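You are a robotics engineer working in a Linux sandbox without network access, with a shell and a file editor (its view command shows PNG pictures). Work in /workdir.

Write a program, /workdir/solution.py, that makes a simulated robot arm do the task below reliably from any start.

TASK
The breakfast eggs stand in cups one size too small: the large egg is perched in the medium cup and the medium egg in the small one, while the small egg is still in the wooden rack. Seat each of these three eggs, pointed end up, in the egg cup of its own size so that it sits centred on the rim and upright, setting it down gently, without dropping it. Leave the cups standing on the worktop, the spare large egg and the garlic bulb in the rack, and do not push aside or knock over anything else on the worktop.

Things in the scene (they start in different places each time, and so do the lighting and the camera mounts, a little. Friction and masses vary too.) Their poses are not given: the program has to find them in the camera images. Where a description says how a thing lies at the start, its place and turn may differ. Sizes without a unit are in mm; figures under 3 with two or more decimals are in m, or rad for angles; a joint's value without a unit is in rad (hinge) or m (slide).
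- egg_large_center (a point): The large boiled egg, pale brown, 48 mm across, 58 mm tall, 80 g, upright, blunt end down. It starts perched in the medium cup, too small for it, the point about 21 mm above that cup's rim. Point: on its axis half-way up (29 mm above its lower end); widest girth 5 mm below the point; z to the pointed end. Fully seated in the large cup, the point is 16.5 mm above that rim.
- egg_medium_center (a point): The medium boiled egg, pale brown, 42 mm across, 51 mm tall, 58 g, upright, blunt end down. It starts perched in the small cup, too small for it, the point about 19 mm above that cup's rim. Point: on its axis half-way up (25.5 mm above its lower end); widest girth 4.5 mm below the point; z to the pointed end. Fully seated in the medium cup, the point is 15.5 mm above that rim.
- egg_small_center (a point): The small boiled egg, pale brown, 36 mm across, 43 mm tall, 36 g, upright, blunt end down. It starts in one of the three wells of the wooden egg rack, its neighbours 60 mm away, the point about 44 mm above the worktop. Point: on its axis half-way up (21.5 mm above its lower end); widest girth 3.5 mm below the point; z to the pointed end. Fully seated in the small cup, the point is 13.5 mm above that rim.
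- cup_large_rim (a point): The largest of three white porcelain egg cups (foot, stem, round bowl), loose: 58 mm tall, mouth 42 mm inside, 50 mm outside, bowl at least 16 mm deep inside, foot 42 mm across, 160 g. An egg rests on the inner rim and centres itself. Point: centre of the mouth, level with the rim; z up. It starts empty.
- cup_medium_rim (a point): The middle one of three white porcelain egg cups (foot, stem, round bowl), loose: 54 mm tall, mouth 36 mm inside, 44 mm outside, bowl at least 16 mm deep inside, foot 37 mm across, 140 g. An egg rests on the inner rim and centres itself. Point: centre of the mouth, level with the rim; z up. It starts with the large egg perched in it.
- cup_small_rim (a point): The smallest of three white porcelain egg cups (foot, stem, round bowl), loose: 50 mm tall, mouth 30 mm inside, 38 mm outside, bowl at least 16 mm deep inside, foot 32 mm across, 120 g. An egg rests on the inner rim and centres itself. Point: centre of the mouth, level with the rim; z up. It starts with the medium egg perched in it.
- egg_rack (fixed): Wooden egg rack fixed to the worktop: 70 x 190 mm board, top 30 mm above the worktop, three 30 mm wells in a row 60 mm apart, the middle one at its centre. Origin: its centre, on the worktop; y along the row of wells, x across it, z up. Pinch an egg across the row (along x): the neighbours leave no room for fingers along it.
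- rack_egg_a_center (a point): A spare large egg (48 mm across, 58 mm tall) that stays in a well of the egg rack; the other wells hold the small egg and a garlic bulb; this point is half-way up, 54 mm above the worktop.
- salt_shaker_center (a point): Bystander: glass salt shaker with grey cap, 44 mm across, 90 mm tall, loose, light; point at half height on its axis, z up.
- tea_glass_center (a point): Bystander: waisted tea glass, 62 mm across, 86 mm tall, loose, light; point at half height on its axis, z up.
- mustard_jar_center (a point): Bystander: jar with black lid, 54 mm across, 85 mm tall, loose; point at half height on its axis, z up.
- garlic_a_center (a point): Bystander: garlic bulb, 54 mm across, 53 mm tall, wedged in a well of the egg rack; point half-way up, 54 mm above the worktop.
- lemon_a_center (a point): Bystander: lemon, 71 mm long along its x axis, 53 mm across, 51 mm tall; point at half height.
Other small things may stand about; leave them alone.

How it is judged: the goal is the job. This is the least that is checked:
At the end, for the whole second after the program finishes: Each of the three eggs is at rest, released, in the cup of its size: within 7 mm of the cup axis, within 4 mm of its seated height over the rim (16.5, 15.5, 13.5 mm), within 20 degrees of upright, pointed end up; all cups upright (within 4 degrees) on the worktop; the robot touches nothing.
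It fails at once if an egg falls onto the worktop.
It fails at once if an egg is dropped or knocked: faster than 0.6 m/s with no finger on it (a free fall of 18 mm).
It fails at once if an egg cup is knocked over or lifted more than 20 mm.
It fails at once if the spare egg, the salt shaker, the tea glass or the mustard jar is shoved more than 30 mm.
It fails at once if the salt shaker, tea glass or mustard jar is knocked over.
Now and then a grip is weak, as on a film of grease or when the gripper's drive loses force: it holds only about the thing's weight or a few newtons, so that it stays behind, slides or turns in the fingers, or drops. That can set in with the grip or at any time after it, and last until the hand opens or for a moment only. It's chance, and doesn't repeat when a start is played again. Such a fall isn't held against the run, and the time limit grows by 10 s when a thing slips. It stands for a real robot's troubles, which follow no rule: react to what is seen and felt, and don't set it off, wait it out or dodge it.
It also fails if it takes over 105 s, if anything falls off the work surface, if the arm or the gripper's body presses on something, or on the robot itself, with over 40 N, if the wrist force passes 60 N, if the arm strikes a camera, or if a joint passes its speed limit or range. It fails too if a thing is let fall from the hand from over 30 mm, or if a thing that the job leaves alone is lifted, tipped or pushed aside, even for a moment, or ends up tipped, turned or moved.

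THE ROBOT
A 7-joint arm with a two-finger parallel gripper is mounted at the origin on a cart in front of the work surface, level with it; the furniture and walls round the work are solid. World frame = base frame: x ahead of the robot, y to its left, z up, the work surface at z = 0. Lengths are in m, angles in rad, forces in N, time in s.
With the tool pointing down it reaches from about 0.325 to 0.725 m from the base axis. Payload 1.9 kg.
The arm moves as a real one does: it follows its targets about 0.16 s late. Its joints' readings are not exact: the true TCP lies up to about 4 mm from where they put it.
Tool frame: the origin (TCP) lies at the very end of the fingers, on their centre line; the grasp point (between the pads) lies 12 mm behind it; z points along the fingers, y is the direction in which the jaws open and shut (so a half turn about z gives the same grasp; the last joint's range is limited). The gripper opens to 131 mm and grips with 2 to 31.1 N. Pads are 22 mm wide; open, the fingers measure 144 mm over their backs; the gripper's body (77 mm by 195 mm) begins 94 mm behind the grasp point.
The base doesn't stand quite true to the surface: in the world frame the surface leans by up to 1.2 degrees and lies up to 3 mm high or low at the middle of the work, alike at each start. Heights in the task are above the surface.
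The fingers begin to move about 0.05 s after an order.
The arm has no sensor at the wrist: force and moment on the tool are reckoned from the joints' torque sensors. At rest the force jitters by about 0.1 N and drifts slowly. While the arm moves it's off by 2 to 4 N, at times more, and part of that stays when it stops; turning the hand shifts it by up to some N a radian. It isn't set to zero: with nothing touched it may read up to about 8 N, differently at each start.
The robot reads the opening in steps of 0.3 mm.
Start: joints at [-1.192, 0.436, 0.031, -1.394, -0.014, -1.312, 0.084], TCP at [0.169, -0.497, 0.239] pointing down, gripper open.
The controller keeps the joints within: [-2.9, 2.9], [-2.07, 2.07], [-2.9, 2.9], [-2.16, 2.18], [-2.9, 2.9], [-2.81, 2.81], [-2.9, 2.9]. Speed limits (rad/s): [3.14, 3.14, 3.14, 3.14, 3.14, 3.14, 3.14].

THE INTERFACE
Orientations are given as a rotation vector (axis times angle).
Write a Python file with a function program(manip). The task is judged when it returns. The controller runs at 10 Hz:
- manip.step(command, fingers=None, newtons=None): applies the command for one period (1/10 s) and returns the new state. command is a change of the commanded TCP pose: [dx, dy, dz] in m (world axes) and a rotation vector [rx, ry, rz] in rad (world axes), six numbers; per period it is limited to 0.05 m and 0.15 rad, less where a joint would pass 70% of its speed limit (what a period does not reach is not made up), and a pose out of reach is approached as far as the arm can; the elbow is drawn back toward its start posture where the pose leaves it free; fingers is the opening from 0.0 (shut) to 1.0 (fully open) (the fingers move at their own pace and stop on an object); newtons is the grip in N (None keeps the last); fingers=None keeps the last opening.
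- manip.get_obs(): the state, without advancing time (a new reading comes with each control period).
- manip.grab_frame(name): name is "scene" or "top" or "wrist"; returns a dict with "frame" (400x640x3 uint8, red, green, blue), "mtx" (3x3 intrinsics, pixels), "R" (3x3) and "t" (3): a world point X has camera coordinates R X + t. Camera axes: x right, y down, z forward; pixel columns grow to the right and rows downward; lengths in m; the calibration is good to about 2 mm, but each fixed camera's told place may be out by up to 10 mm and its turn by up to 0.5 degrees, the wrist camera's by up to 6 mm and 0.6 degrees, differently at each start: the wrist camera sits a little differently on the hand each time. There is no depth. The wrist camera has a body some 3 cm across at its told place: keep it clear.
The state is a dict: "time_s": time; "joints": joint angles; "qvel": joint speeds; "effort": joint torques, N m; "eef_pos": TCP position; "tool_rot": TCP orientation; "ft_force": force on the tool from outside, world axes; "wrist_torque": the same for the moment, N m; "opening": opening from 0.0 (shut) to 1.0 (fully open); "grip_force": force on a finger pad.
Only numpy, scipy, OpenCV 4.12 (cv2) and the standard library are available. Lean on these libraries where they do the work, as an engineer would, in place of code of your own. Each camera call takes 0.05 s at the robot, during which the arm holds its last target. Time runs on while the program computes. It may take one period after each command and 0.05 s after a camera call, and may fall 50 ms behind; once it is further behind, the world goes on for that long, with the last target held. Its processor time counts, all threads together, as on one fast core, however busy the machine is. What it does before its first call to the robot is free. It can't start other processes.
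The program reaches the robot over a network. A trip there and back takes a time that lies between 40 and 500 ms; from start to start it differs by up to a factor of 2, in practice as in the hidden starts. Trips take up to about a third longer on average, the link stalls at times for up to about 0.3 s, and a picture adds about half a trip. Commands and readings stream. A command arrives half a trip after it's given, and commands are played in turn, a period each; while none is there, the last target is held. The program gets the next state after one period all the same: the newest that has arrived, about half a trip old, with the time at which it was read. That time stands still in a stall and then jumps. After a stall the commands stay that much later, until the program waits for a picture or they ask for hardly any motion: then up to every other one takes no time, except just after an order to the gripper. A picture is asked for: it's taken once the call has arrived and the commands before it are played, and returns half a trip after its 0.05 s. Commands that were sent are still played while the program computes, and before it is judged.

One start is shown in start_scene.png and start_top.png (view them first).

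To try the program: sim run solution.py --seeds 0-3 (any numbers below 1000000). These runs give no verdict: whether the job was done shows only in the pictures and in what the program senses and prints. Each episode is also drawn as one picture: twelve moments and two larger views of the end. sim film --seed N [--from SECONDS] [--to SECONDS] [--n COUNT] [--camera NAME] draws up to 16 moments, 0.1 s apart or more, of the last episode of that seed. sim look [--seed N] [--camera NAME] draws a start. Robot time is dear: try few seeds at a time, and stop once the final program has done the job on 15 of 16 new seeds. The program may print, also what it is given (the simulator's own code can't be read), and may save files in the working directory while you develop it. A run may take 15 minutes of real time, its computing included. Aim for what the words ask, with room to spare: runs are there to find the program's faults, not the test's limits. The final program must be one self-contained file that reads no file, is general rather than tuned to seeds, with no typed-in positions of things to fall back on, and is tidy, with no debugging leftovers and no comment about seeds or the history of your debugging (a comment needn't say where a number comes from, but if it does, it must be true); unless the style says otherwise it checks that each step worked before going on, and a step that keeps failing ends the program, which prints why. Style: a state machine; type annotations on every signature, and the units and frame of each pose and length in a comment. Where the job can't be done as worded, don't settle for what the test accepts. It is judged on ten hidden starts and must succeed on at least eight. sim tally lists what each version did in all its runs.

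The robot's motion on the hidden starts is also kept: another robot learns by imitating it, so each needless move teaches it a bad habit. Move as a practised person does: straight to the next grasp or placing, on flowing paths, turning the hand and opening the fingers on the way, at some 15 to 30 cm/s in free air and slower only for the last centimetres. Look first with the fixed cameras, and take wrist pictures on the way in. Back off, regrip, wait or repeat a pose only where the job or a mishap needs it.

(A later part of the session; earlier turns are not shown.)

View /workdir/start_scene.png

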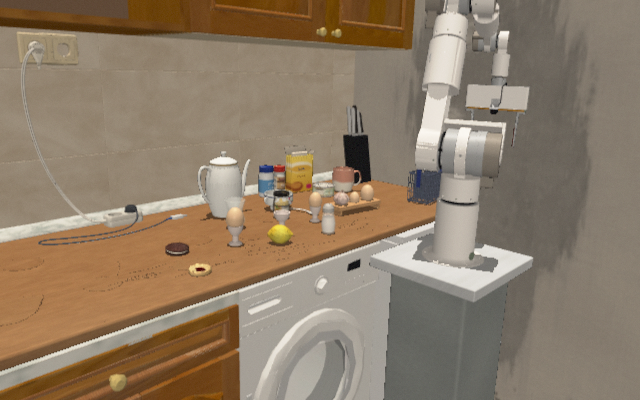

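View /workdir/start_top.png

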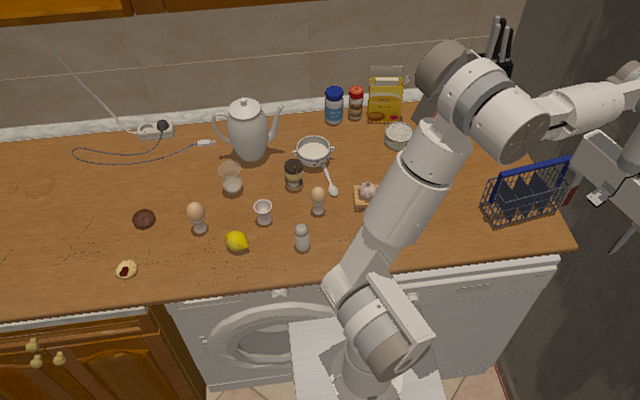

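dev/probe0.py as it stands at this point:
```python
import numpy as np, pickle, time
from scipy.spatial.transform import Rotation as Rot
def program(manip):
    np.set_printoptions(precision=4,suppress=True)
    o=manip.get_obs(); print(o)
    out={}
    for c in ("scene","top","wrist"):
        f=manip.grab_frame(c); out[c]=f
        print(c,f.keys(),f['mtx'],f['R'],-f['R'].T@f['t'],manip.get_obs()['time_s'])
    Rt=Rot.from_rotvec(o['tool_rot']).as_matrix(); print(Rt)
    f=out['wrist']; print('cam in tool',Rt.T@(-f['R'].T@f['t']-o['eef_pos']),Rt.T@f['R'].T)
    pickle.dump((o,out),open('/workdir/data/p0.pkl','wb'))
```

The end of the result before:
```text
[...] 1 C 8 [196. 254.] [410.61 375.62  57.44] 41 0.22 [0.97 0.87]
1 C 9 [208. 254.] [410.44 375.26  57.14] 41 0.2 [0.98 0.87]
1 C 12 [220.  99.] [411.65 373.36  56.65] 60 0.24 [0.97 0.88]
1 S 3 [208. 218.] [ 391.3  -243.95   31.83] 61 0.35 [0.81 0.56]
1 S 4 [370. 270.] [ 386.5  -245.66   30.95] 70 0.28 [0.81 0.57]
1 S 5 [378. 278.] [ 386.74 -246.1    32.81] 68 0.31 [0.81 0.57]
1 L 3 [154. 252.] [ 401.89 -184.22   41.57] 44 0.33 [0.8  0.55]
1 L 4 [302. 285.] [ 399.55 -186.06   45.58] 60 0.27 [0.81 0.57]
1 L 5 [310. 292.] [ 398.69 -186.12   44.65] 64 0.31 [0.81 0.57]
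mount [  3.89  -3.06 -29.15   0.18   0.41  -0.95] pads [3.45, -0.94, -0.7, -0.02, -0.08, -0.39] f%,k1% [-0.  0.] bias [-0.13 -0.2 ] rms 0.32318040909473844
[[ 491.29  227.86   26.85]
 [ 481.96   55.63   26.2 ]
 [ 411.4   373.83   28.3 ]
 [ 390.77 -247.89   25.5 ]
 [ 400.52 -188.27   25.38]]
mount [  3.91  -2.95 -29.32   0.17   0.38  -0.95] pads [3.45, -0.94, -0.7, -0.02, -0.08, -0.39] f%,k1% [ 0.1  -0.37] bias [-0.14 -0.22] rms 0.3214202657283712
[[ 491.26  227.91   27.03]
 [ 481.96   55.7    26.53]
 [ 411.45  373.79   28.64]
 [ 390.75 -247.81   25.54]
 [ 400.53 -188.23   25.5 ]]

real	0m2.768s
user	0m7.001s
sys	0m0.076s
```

```bash
cd /workdir; for s in $(seq 20 67); do p=$(sim look --seed $s --camera top | awk '{print $2}'); mv $p looks/top_$s.png; done
cat > dev/top.py <<'E'
from __future__ import annotations
from dataclasses import dataclass
import numpy as np, cv2
from scipy.optimize import linear_sum_assignment
cv2.setNumThreads(1)
Array=np.ndarray
UP=np.array([0,0,1.])
@dataclass(frozen=True)
class Size:
    name:str; radius:float; tip:float; cup_height:float; mouth:float; rim:float; foot:float
LARGE=Size("large",.024,.034,.058,.021,.025,.021)
MEDIUM=Size("medium",.021,.030,.054,.018,.022,.0185)
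SMALL=Size("small",.018,.025,.050,.015,.019,.016)
@dataclass
class View:
    image:Array; K:Array; R:Array; eye:Array
    def project(self,X):
        u=(X-self.eye)@(self.K@self.R).T
        return u[...,:2]/u[...,2:]
    def on_plane(self,px,z):
        px=np.asarray(px,float)
        ray=np.concatenate([px,np.ones_like(px[...,:1])],-1)@np.linalg.inv(self.K@self.R).T
        return self.eye+ray*(z-self.eye[2])/ray[...,2:]
WHITE,SHELL,BLACK=(1.,0.),(.43,0.),(0.,1.)
def cup_parts(s):
    h=s.cup_height
    return [([(0,s.foot),(.003,s.foot),(.009,.008),(h-.03,.008),(h-.018,.75*s.rim),(h,s.rim)],WHITE)]
def egg_parts(s,girth):
    a=np.linspace(-.7,np.pi/2,10)
    return [(list(zip(girth+np.sin(a)*np.where(a>0,s.tip,s.radius),s.radius*np.cos(a))),SHELL)]
def seat(e,c): return c.cup_height+np.sqrt(e.radius**2-c.mouth**2)
LOOKS={
 'large':cup_parts(LARGE),
 'medium':cup_parts(MEDIUM)+egg_parts(LARGE,seat(LARGE,MEDIUM)),
 'small':cup_parts(SMALL)+egg_parts(MEDIUM,seat(MEDIUM,SMALL)),
 'salt':[([(0,.020),(.03,.022),(.065,.016),(.08,.017),(.09,.008)],WHITE)],
 'glass':[([(.02,.028),(.052,.022),(.086,.031)],(.47,0)),([(0,.020),(.02,.027)],(.82,0))],
 'jar':[([(0,.026),(.065,.027)],(.25,0)),([(.072,.025),(.085,.025)],BLACK)],
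 'lemon':[([(.005,.015),(.025,.03),(.045,.018)],(-.5,0))],
}
def shades(view,region):
    im=view.image+2
    ratio=im[...,2]/im[...,0]
    wood=np.median(ratio[region]); 
    white=np.percentile(ratio[(ratio>.72)&(im[...,0]>100)],60)
    dark=np.clip((.55-im[...,0]/np.median(im[...,0][region]))/.15,0,1)
    pale=np.clip((ratio-wood)/(white-wood),-.5,1)*(1-dark)
    return cv2.GaussianBlur(np.dstack([pale,dark]).astype(np.float32),(0,0),.7)
RING=np.c_[np.cos(np.arange(16)*np.pi/8),np.sin(np.arange(16)*np.pi/8),np.zeros(16)]
def render(view,parts,base,anchor,margin=2):
    rings=[(view.project(base+np.array([z*UP+r*RING for z,r in prof]))-view.project(base+anchor*UP),sh) for prof,sh in parts]
    allp=np.vstack([r.reshape(-1,2) for r,_ in rings])
    lo=np.floor(allp.min(0))-margin-1; size=(np.ceil(allp.max(0))+margin+2-lo).astype(int)
    big=np.zeros((size[1]*4,size[0]*4,3),np.float32)
    for r,sh in rings:
        q=np.rint((r-lo)*4+1.5).astype(np.int32)
        for i in range(len(q)-1): cv2.fillConvexPoly(big,cv2.convexHull(q[i:i+2].reshape(-1,2)),(*sh,1))
    sm=cv2.resize(big,tuple(size),interpolation=cv2.INTER_AREA)
    mask=cv2.dilate((sm[...,2]>.4).astype(np.uint8),cv2.getStructuringElement(cv2.MORPH_ELLIPSE,(2*margin+1,)*2))
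    return cv2.GaussianBlur(sm[...,:2],(0,0),.8),mask,(-lo).astype(int)
def misfit(view,shade,parts,region,anchor,tile=56):
    cost=np.full(region.shape,np.inf,np.float32); pad=60
    padded=cv2.copyMakeBorder(shade,pad,pad,pad,pad,cv2.BORDER_REPLICATE)
    x0,y0,w,h=cv2.boundingRect(region.astype(np.uint8))
    for y in range(y0,y0+h,tile):
        for x in range(x0,x0+w,tile):
            r=region[y:y+tile,x:x+tile]
            if not r.any(): continue
            base=view.on_plane([x+tile/2,y+tile/2],anchor)-anchor*UP
            T,M,(ax,ay)=render(view,parts,base,anchor)
            win=padded[pad+y-ay:pad+y-ay+r.shape[0]+T.shape[0]-1,pad+x-ax:pad+x-ax+r.shape[1]+T.shape[1]-1]
            c=cv2.matchTemplate(win,T,cv2.TM_SQDIFF,mask=M)/(T*T*M[...,None]).sum()
            cost[y:y+tile,x:x+tile]=np.where(r,c,np.inf)
    return cost
def reach_mask(view,z):
    a=np.linspace(-.9,1.,12); arc=np.c_[np.cos(a),np.sin(a),0*a]
    out=arc*.75; inn=arc[::-1]*.33; inn[:,0]=.3
    m=np.zeros(view.image.shape[:2],np.uint8); cv2.fillPoly(m,[np.rint(view.project(np.vstack([out,inn])+z*UP)).astype(np.int32)],1); return m>0
def survey(view):
    region=reach_mask(view,.045); shade=shades(view,region)
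    maps={k:misfit(view,shade,p,region,.045) for k,p in LOOKS.items()}
    best=np.min(list(maps.values()),0)
    ys,xs=np.nonzero((best<.6)&(best==cv2.erode(best,np.ones((15,15),np.uint8))))
    C=np.array([[m[y-5:y+6,x-5:x+6].min() for x,y in zip(xs,ys)] for m in maps.values()])
    out={}
    for i,j in zip(*linear_sum_assignment(np.log(np.minimum(C,5)))):
        k=list(maps)[i]; w=maps[k][ys[j]-5:ys[j]+6,xs[j]-5:xs[j]+6]; dy,dx=np.unravel_index(w.argmin(),w.shape)
        out[k]=(view.on_plane([xs[j]-5+dx,ys[j]-5+dy],.045),C[i,j],np.delete(C[i],j).min(),np.delete(C[:,j],i).min())
    return out,shade
if __name__=='__main__':
    import pickle,time,glob
    f=pickle.load(open('data/p0.pkl','rb'))[1]['top']
    for fn in glob.glob('data/p1*'):
        g=pickle.load(open(fn,'rb'))[1][0]; print(-g['R'].T@g['t'],g['R'][2])
    ims=[];P=[]
    for s in range(4,68):
        im=cv2.imread(f'looks/top_{s}.png'); v=View(im[...,::-1].astype('f4'),f['mtx'],f['R'],-f['R'].T@f['t'])
        t=time.process_time(); o,sh=survey(v); t=time.process_time()-t
        print(s,'%.2f'%t,' '.join(f'{k}:{c:.2f}/{a:.2f}/{b:.2f}' for k,(p,c,a,b) in o.items()))
        c=cv2.resize(im[130:280,150:390],None,fx=2,fy=2,interpolation=cv2.INTER_CUBIC)
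        for k,(p,*_) in o.items():
            q=tuple(int(a) for a in (v.project(p)-[150,130]+.5)*2); cv2.circle(c,q,2,(0,0,255),-1); cv2.putText(c,k[:3],q,0,.5,(255,255,0))
        cv2.putText(c,str(s),(5,290),0,.6,(255,255,255)); ims.append(c); P.append([o[k][0][:2] for k in LOOKS])
    P=np.array(P); print(P.min(0),P.max(0))
    D=np.linalg.norm(P[:,:3,None]-P[:,None],axis=-1); D[D==0]=9; print(D.min(0).round(3))
    for n in range(3): cv2.imwrite(f'm{n}.png',np.vstack([np.hstack(ims[i:i+4]) for i in range(n*24,min(64,n*24+24),4)]))
E
python3 dev/top.py
```

```text
[-0.36745838  0.14632826  1.19154671] [ 0.59603783 -0.0717073  -0.79974807]
[-0.35782401  0.155851    1.15805847] [ 0.587621   -0.08073144 -0.80509875]
4 0.38 large:0.03/0.15/0.16 medium:0.07/0.16/0.12 small:0.06/0.12/0.16 salt:0.09/0.16/0.15 glass:0.10/0.31/0.20 jar:0.20/0.51/1.14 lemon:0.04/0.42/1.34
5 0.36 large:0.08/0.20/0.20 medium:0.13/0.26/0.16 small:0.21/0.16/0.28 salt:0.16/0.20/0.22 glass:0.14/0.37/0.22 jar:0.25/0.37/1.11 lemon:0.17/0.55/1.20
6 0.34 large:0.06/0.19/0.17 medium:0.08/0.14/0.09 small:0.08/0.09/0.23 salt:0.14/0.17/0.19 glass:0.08/0.38/0.14 jar:0.22/1.15/1.02 lemon:0.05/1.74/1.29
7 0.34 large:0.08/0.18/0.21 medium:0.12/0.21/0.13 small:0.10/0.13/0.21 salt:0.11/0.21/0.18 glass:0.15/0.36/0.22 jar:0.36/0.45/1.03 lemon:0.19/0.85/1.44
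8 0.35 large:0.06/0.21/0.16 medium:0.08/0.22/0.09 small:0.21/0.09/0.31 salt:0.14/0.16/0.21 glass:0.14/0.35/0.20 jar:0.25/1.02/1.06 lemon:0.12/0.42/1.33
9 0.37 large:0.02/0.16/0.14 medium:0.07/0.15/0.08 small:0.06/0.08/0.19 salt:0.10/0.14/0.16 glass:0.09/0.39/0.15 jar:0.25/0.58/1.14 lemon:0.05/0.40/1.29
10 0.36 large:0.03/0.18/0.13 medium:0.14/0.18/0.10 small:0.18/0.10/0.34 salt:0.12/0.13/0.18 glass:0.05/0.37/0.18 jar:0.28/0.58/0.76 lemon:0.03/0.24/1.36
11 0.36 large:0.03/0.14/0.11 medium:0.09/0.17/0.10 small:0.04/0.10/0.17 salt:0.09/0.11/0.14 glass:0.05/0.30/0.18 jar:0.21/1.23/0.89 lemon:0.05/0.21/1.34
12 0.36 large:0.03/0.19/0.15 medium:0.18/0.19/0.09 small:0.08/0.09/0.20 salt:0.16/0.15/0.19 glass:0.08/0.41/0.19 jar:0.35/0.44/1.26 lemon:0.10/0.39/1.31
13 0.36 large:0.02/0.15/0.12 medium:0.04/0.20/0.10 small:0.12/0.10/0.27 salt:0.08/0.12/0.15 glass:0.04/0.29/0.19 jar:0.17/1.22/0.94 lemon:0.10/2.27/1.34
14 0.36 large:0.02/0.18/0.13 medium:0.05/0.22/0.09 small:0.15/0.09/0.29 salt:0.11/0.13/0.18 glass:0.05/0.30/0.16 jar:0.20/1.32/0.98 lemon:0.04/0.22/1.34
15 0.37 large:0.04/0.15/0.17 medium:0.17/0.14/0.14 small:0.09/0.14/0.21 salt:0.07/0.17/0.15 glass:0.06/0.35/0.14 jar:0.40/1.18/0.92 lemon:0.06/0.30/1.31
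16 0.36 large:0.04/0.15/0.15 medium:0.15/0.21/0.11 small:0.08/0.11/0.22 salt:0.09/0.15/0.15 glass:0.15/0.39/0.21 jar:0.28/0.52/0.94 lemon:0.19/1.05/1.40
17 0.37 large:0.04/0.14/0.14 medium:0.10/0.15/0.15 small:0.04/0.15/0.15 salt:0.07/0.14/0.14 glass:0.04/0.31/0.15 jar:0.24/1.17/1.02 lemon:0.09/2.42/1.35
18 0.35 large:0.04/0.15/0.16 medium:0.21/0.19/0.15 small:0.08/0.15/0.20 salt:0.09/0.16/0.15 glass:0.07/0.42/0.19 jar:0.22/1.19/1.00 lemon:0.13/0.43/1.32
19 0.35 large:0.04/0.17/0.16 medium:0.36/0.15/0.31 small:0.07/0.23/0.21 salt:0.12/0.16/0.17 glass:0.05/0.39/0.15 jar:0.31/1.15/0.86 lemon:0.09/0.22/1.26
20 0.35 large:0.05/0.12/0.15 medium:0.05/0.17/0.08 small:0.05/0.08/0.17 salt:0.09/0.15/0.12 glass:0.04/0.33/0.16 jar:0.17/0.84/0.97 lemon:0.05/0.44/1.31
21 0.35 large:0.09/0.17/0.16 medium:0.10/0.15/0.11 small:0.09/0.11/0.21 salt:0.14/0.16/0.17 glass:0.06/0.36/0.15 jar:0.35/0.57/0.97 lemon:0.07/0.34/1.32
22 0.35 large:0.03/0.16/0.14 medium:0.05/0.18/0.12 small:0.07/0.12/0.20 salt:0.10/0.14/0.16 glass:0.11/0.31/0.18 jar:0.26/0.56/1.12 lemon:0.10/0.44/1.44
23 0.43 large:0.09/0.13/0.16 medium:0.10/0.17/0.09 small:0.15/0.09/0.32 salt:0.07/0.16/0.13 glass:0.04/0.37/0.17 jar:0.20/1.19/0.96 lemon:0.04/0.32/1.33
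24 0.37 large:0.09/0.20/0.17 medium:0.08/0.20/0.13 small:0.19/0.13/0.30 salt:0.21/0.17/0.20 glass:0.21/0.34/0.20 jar:0.32/0.35/1.16 lemon:0.19/0.81/1.37
25 0.37 large:0.05/0.16/0.15 medium:0.06/0.20/0.07 small:0.12/0.07/0.27 salt:0.10/0.15/0.16 glass:0.07/0.33/0.20 jar:0.46/1.15/0.74 lemon:0.07/0.38/1.42
26 0.36 large:0.02/0.16/0.14 medium:0.13/0.18/0.11 small:0.08/0.11/0.22 salt:0.11/0.14/0.16 glass:0.05/0.39/0.18 jar:0.32/1.20/0.99 lemon:0.09/0.40/1.33
27 0.35 large:0.05/0.17/0.17 medium:0.08/0.17/0.08 small:0.07/0.08/0.20 salt:0.10/0.17/0.17 glass:0.10/0.38/0.17 jar:0.28/1.19/0.99 lemon:0.13/0.45/1.33
28 0.35 large:0.03/0.15/0.13 medium:0.03/0.18/0.10 small:0.06/0.10/0.18 salt:0.08/0.13/0.15 glass:0.04/0.28/0.18 jar:0.33/1.21/1.05 lemon:0.09/0.24/1.33
29 0.43 large:0.05/0.13/0.13 medium:0.03/0.17/0.09 small:0.05/0.09/0.17 salt:0.06/0.13/0.13 glass:0.04/0.28/0.17 jar:0.21/1.21/0.97 lemon:0.10/0.20/1.37
30 0.34 large:0.05/0.15/0.16 medium:0.04/0.17/0.09 small:0.06/0.09/0.18 salt:0.09/0.16/0.15 glass:0.04/0.32/0.17 jar:0.27/1.19/0.88 lemon:0.08/0.23/1.31
31 0.34 large:0.07/0.18/0.19 medium:0.11/0.18/0.11 small:0.09/0.11/0.18 salt:0.13/0.19/0.18 glass:0.25/0.36/0.23 jar:0.44/0.53/1.17 lemon:0.23/0.84/1.40
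32 0.33 large:0.04/0.19/0.15 medium:0.17/0.21/0.14 small:0.08/0.14/0.21 salt:0.12/0.15/0.19 glass:0.17/0.40/0.26 jar:0.29/0.41/1.07 lemon:0.16/0.86/1.31
33 0.34 large:0.02/0.17/0.14 medium:0.03/0.17/0.09 small:0.06/0.09/0.18 salt:0.09/0.14/0.17 glass:0.05/0.32/0.17 jar:0.18/1.21/1.19 lemon:0.10/0.21/1.35
34 0.34 large:0.05/0.18/0.15 medium:0.28/0.18/0.18 small:0.09/0.18/0.23 salt:0.12/0.15/0.18 glass:0.09/0.41/0.18 jar:0.41/0.58/0.89 lemon:0.08/2.06/1.40
35 0.34 large:0.07/0.18/0.16 medium:0.11/0.14/0.12 small:0.10/0.12/0.24 salt:0.10/0.16/0.18 glass:0.07/0.36/0.14 jar:0.35/1.08/0.75 lemon:0.03/0.48/1.35
36 0.35 large:0.03/0.19/0.14 medium:0.06/0.13/0.10 small:0.05/0.10/0.18 salt:0.13/0.14/0.19 glass:0.07/0.32/0.13 jar:0.22/1.19/1.00 lemon:0.06/0.30/1.33
37 0.34 large:0.04/0.17/0.14 medium:0.04/0.16/0.08 small:0.03/0.08/0.19 salt:0.12/0.14/0.17 glass:0.05/0.30/0.16 jar:0.24/0.55/1.12 lemon:0.03/0.47/1.32
38 0.34 large:0.09/0.20/0.20 medium:0.10/0.14/0.13 small:0.19/0.13/0.32 salt:0.16/0.20/0.20 glass:0.07/0.34/0.14 jar:0.24/0.42/1.06 lemon:0.03/0.47/1.33
39 0.34 large:0.04/0.15/0.15 medium:0.07/0.17/0.10 small:0.25/0.10/0.35 salt:0.07/0.15/0.15 glass:0.05/0.32/0.17 jar:0.22/1.21/0.96 lemon:0.04/2.60/1.32
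40 0.34 large:0.08/0.21/0.19 medium:0.05/0.16/0.09 small:0.05/0.09/0.16 salt:0.21/0.19/0.21 glass:0.06/0.33/0.19 jar:0.21/1.17/0.96 lemon:0.09/0.24/1.34
41 0.35 large:0.05/0.18/0.16 medium:0.12/0.23/0.11 small:0.09/0.11/0.23 salt:0.10/0.16/0.18 glass:0.26/0.41/0.22 jar:0.91/1.12/0.51 lemon:0.08/0.19/1.42
42 0.35 large:0.06/0.17/0.17 medium:0.11/0.14/0.12 small:0.19/0.12/0.31 salt:0.11/0.17/0.17 glass:0.06/0.36/0.14 jar:0.33/1.20/0.85 lemon:0.04/0.25/1.34
43 0.35 large:0.04/0.16/0.17 medium:0.04/0.16/0.10 small:0.11/0.10/0.27 salt:0.12/0.17/0.16 glass:0.07/0.31/0.16 jar:0.16/1.02/1.05 lemon:0.12/0.54/1.35
44 0.35 large:0.04/0.16/0.15 medium:0.04/0.16/0.07 small:0.03/0.07/0.16 salt:0.10/0.15/0.16 glass:0.05/0.29/0.16 jar:0.19/1.21/0.91 lemon:0.06/0.27/1.30
45 0.34 large:0.03/0.16/0.13 medium:0.04/0.19/0.08 small:0.04/0.08/0.19 salt:0.11/0.13/0.16 glass:0.10/0.32/0.16 jar:0.14/1.19/1.02 lemon:0.04/0.21/1.31
46 0.35 large:0.06/0.16/0.19 medium:0.08/0.21/0.12 small:0.10/0.12/0.31 salt:0.10/0.19/0.16 glass:0.09/0.33/0.21 jar:0.36/0.58/0.94 lemon:0.20/1.10/1.38
47 0.36 large:0.02/0.14/0.13 medium:0.03/0.12/0.08 small:0.03/0.08/0.12 salt:0.08/0.13/0.14 glass:0.05/0.28/0.20 jar:0.21/0.57/1.02 lemon:0.12/1.13/1.35
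48 0.35 large:0.03/0.14/0.15 medium:0.06/0.15/0.05 small:0.04/0.05/0.17 salt:0.13/0.15/0.14 glass:0.09/0.34/0.15 jar:0.30/0.56/1.17 lemon:0.04/0.47/1.33
49 0.35 large:0.06/0.17/0.16 medium:0.12/0.16/0.09 small:0.05/0.09/0.16 salt:0.13/0.16/0.17 glass:0.08/0.38/0.19 jar:0.18/1.18/0.94 lemon:0.13/0.36/1.30
50 0.35 large:0.06/0.14/0.14 medium:0.06/0.16/0.11 small:0.04/0.11/0.16 salt:0.08/0.14/0.14 glass:0.07/0.31/0.20 jar:0.23/1.21/1.05 lemon:0.11/0.34/1.33
51 0.35 large:0.06/0.17/0.19 medium:0.15/0.17/0.14 small:0.11/0.14/0.24 salt:0.10/0.19/0.17 glass:0.05/0.41/0.17 jar:0.24/0.57/1.19 lemon:0.13/0.93/1.33
52 0.36 large:0.04/0.12/0.14 medium:0.10/0.16/0.10 small:0.03/0.10/0.16 salt:0.05/0.14/0.12 glass:0.05/0.30/0.16 jar:0.32/1.21/0.82 lemon:0.09/0.42/1.34
53 0.35 large:0.04/0.16/0.15 medium:0.05/0.15/0.08 small:0.13/0.08/0.29 salt:0.10/0.15/0.16 glass:0.05/0.30/0.15 jar:0.30/1.03/0.96 lemon:0.06/0.22/1.33
54 0.35 large:0.04/0.20/0.17 medium:0.33/0.13/0.20 small:0.07/0.20/0.13 salt:0.15/0.17/0.20 glass:0.07/0.44/0.16 jar:0.42/1.08/0.79 lemon:0.04/0.31/1.34
55 0.35 large:0.04/0.16/0.11 medium:0.05/0.26/0.11 small:0.11/0.11/0.26 salt:0.10/0.11/0.16 glass:0.21/0.30/0.22 jar:0.25/0.59/1.12 lemon:0.15/1.14/1.36
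56 0.34 large:0.02/0.16/0.12 medium:0.08/0.15/0.10 small:0.02/0.10/0.15 salt:0.09/0.12/0.16 glass:0.05/0.37/0.15 jar:0.25/1.20/0.97 lemon:0.07/0.32/1.31
57 0.33 large:0.03/0.16/0.15 medium:0.08/0.16/0.08 small:0.04/0.08/0.16 salt:0.12/0.15/0.16 glass:0.25/0.35/0.21 jar:0.34/1.20/1.01 lemon:0.05/0.21/1.32
58 0.34 large:0.08/0.16/0.17 medium:0.08/0.17/0.07 small:0.08/0.07/0.21 salt:0.11/0.17/0.16 glass:0.03/0.36/0.17 jar:0.30/0.59/0.90 lemon:0.10/0.50/1.43
59 0.35 large:0.04/0.16/0.16 medium:0.09/0.14/0.06 small:0.06/0.06/0.21 salt:0.12/0.16/0.16 glass:0.04/0.34/0.14 jar:0.20/1.20/0.91 lemon:0.10/0.30/1.31
60 0.34 large:0.04/0.13/0.16 medium:0.06/0.14/0.12 small:0.12/0.12/0.22 salt:0.08/0.16/0.13 glass:0.05/0.30/0.14 jar:0.21/1.15/0.89 lemon:0.08/2.32/1.40
61 0.33 large:0.03/0.16/0.14 medium:0.04/0.12/0.09 small:0.04/0.09/0.12 salt:0.10/0.14/0.16 glass:0.06/0.31/0.17 jar:0.21/0.52/1.04 lemon:0.08/0.97/1.35
62 0.35 large:0.05/0.19/0.16 medium:0.05/0.16/0.10 small:0.18/0.10/0.30 salt:0.13/0.16/0.19 glass:0.05/0.31/0.16 jar:0.19/0.59/1.07 lemon:0.11/0.32/1.32
63 0.33 large:0.03/0.16/0.14 medium:0.06/0.17/0.08 small:0.05/0.08/0.17 salt:0.11/0.14/0.16 glass:0.08/0.34/0.18 jar:0.24/1.19/0.93 lemon:0.05/0.19/1.31
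64 0.33 large:0.03/0.17/0.15 medium:0.08/0.17/0.10 small:0.08/0.10/0.19 salt:0.13/0.15/0.17 glass:0.07/0.31/0.17 jar:0.39/0.54/1.25 lemon:0.05/0.34/1.33
65 0.32 large:0.03/0.11/0.14 medium:0.03/0.16/0.10 small:0.05/0.10/0.16 salt:0.07/0.14/0.11 glass:0.04/0.27/0.18 jar:0.21/1.21/0.93 lemon:0.09/0.45/1.32
66 0.33 large:0.06/0.14/0.19 medium:0.07/0.18/0.09 small:0.19/0.09/0.27 salt:0.07/0.19/0.14 glass:0.12/0.35/0.18 jar:0.27/0.51/1.01 lemon:0.12/0.85/1.35
67 0.32 large:0.05/0.17/0.16 medium:0.10/0.15/0.09 small:0.03/0.09/0.15 salt:0.12/0.16/0.17 glass:0.08/0.34/0.17 jar:0.17/1.22/0.82 lemon:0.21/0.30/1.29
[[ 0.35949884 -0.01922938]
 [ 0.37382118 -0.0013098 ]
 [ 0.36042548 -0.00687204]
 [ 0.31823667 -0.2293547 ]
 [ 0.30047486  0.00249156]
 [ 0.30631182  0.07282628]
 [ 0.29798915  0.17350505]] [[0.52762798 0.42652857]
 [0.53633293 0.41395854]
 [0.52881884 0.44742614]
 [0.59769538 0.3261834 ]
 [0.58209486 0.33607334]
 [0.56594652 0.46359375]
 [0.44374552 0.32392276]]
[[9.    0.081 0.084 0.082 0.078 0.074 0.082]
 [0.081 9.    0.077 0.075 0.076 0.075 0.07 ]
 [0.084 0.077 9.    0.068 0.076 0.071 0.064]]
```

View /workdir/m0.png

View /workdir/m1.png

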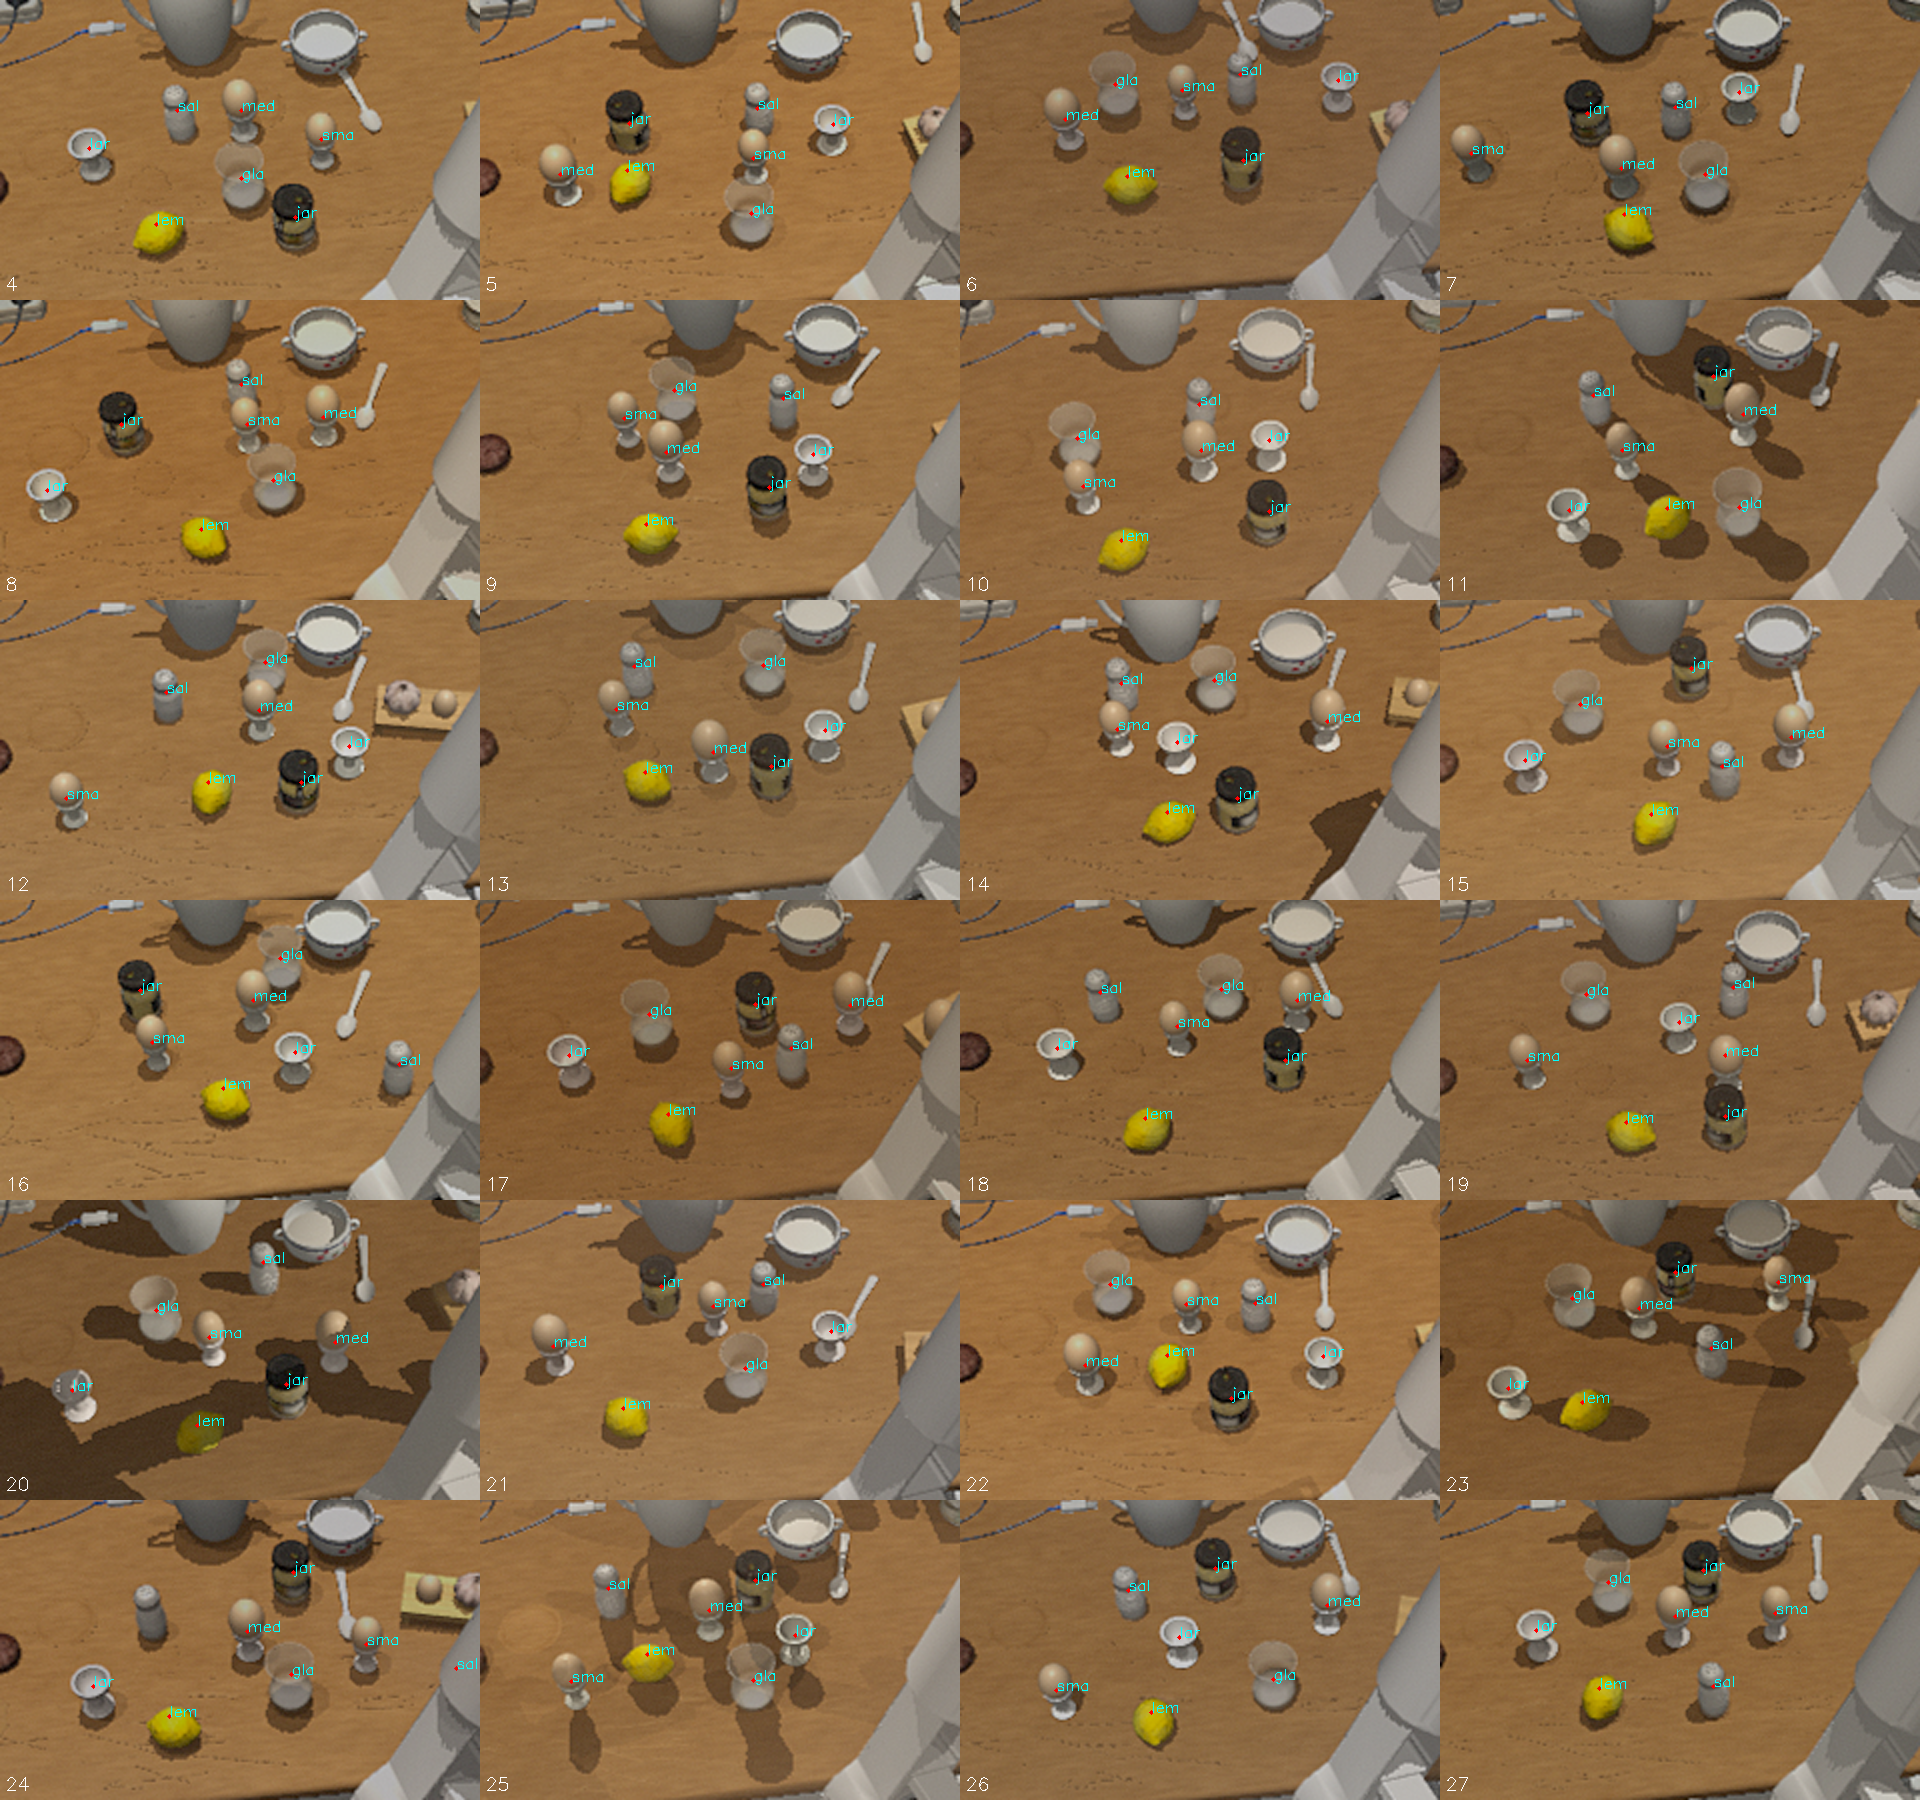

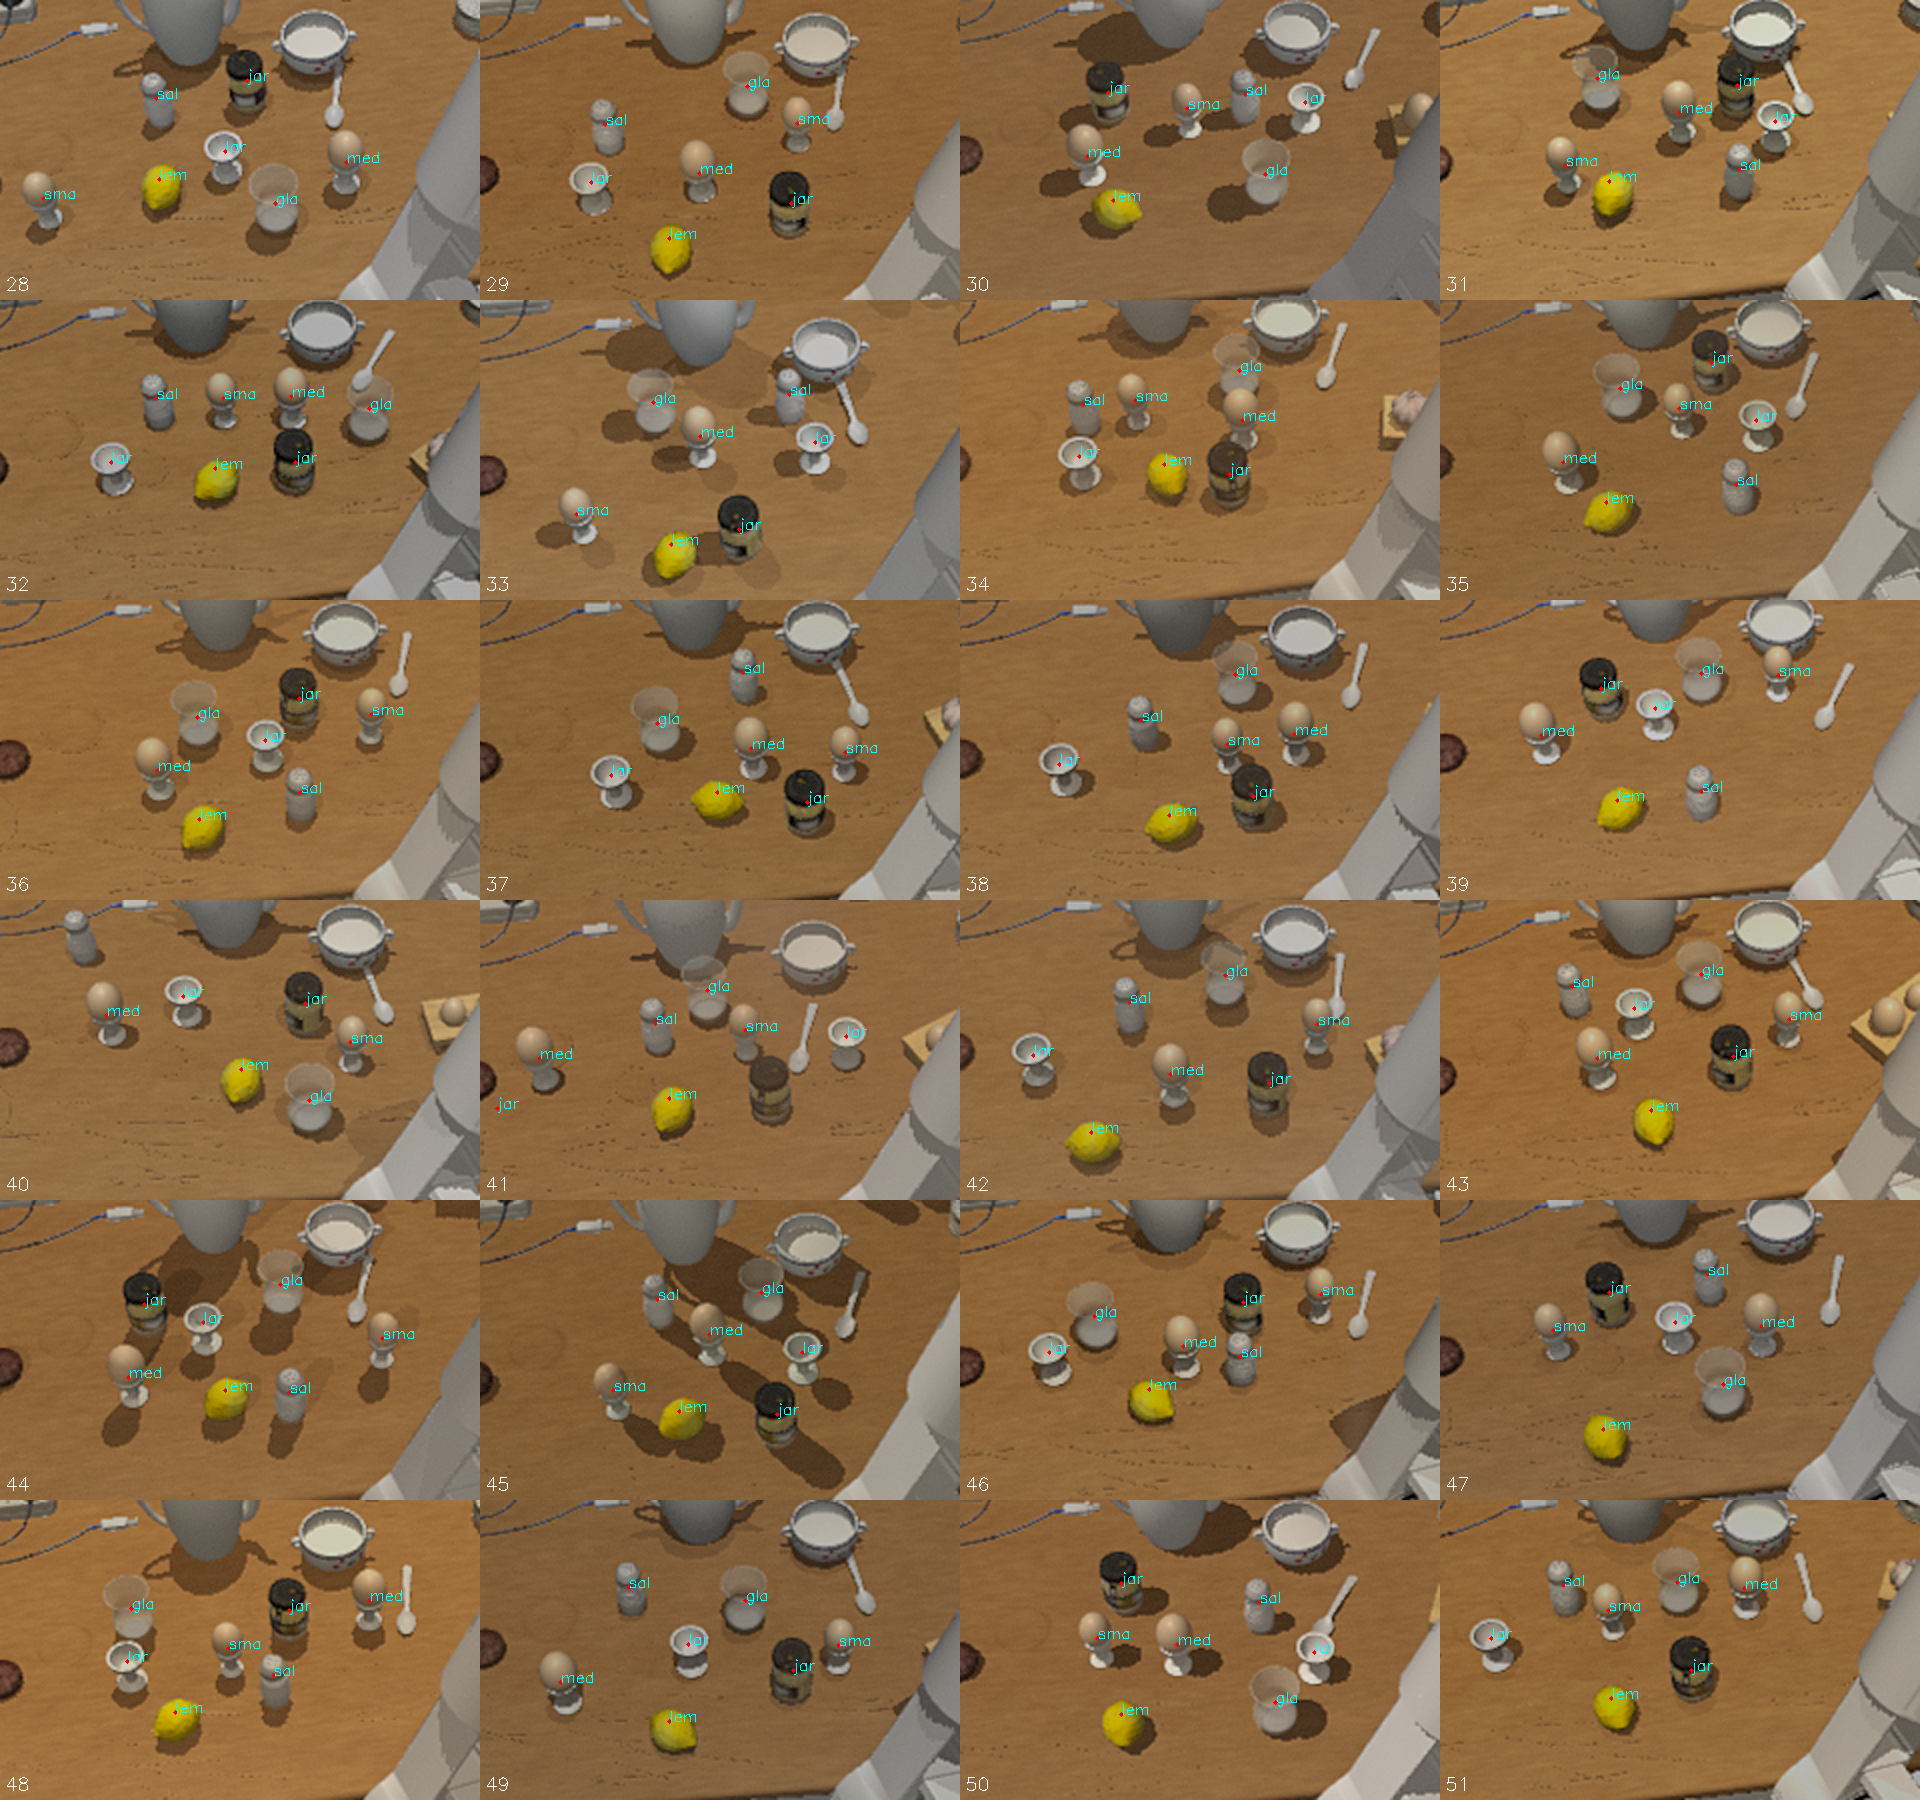

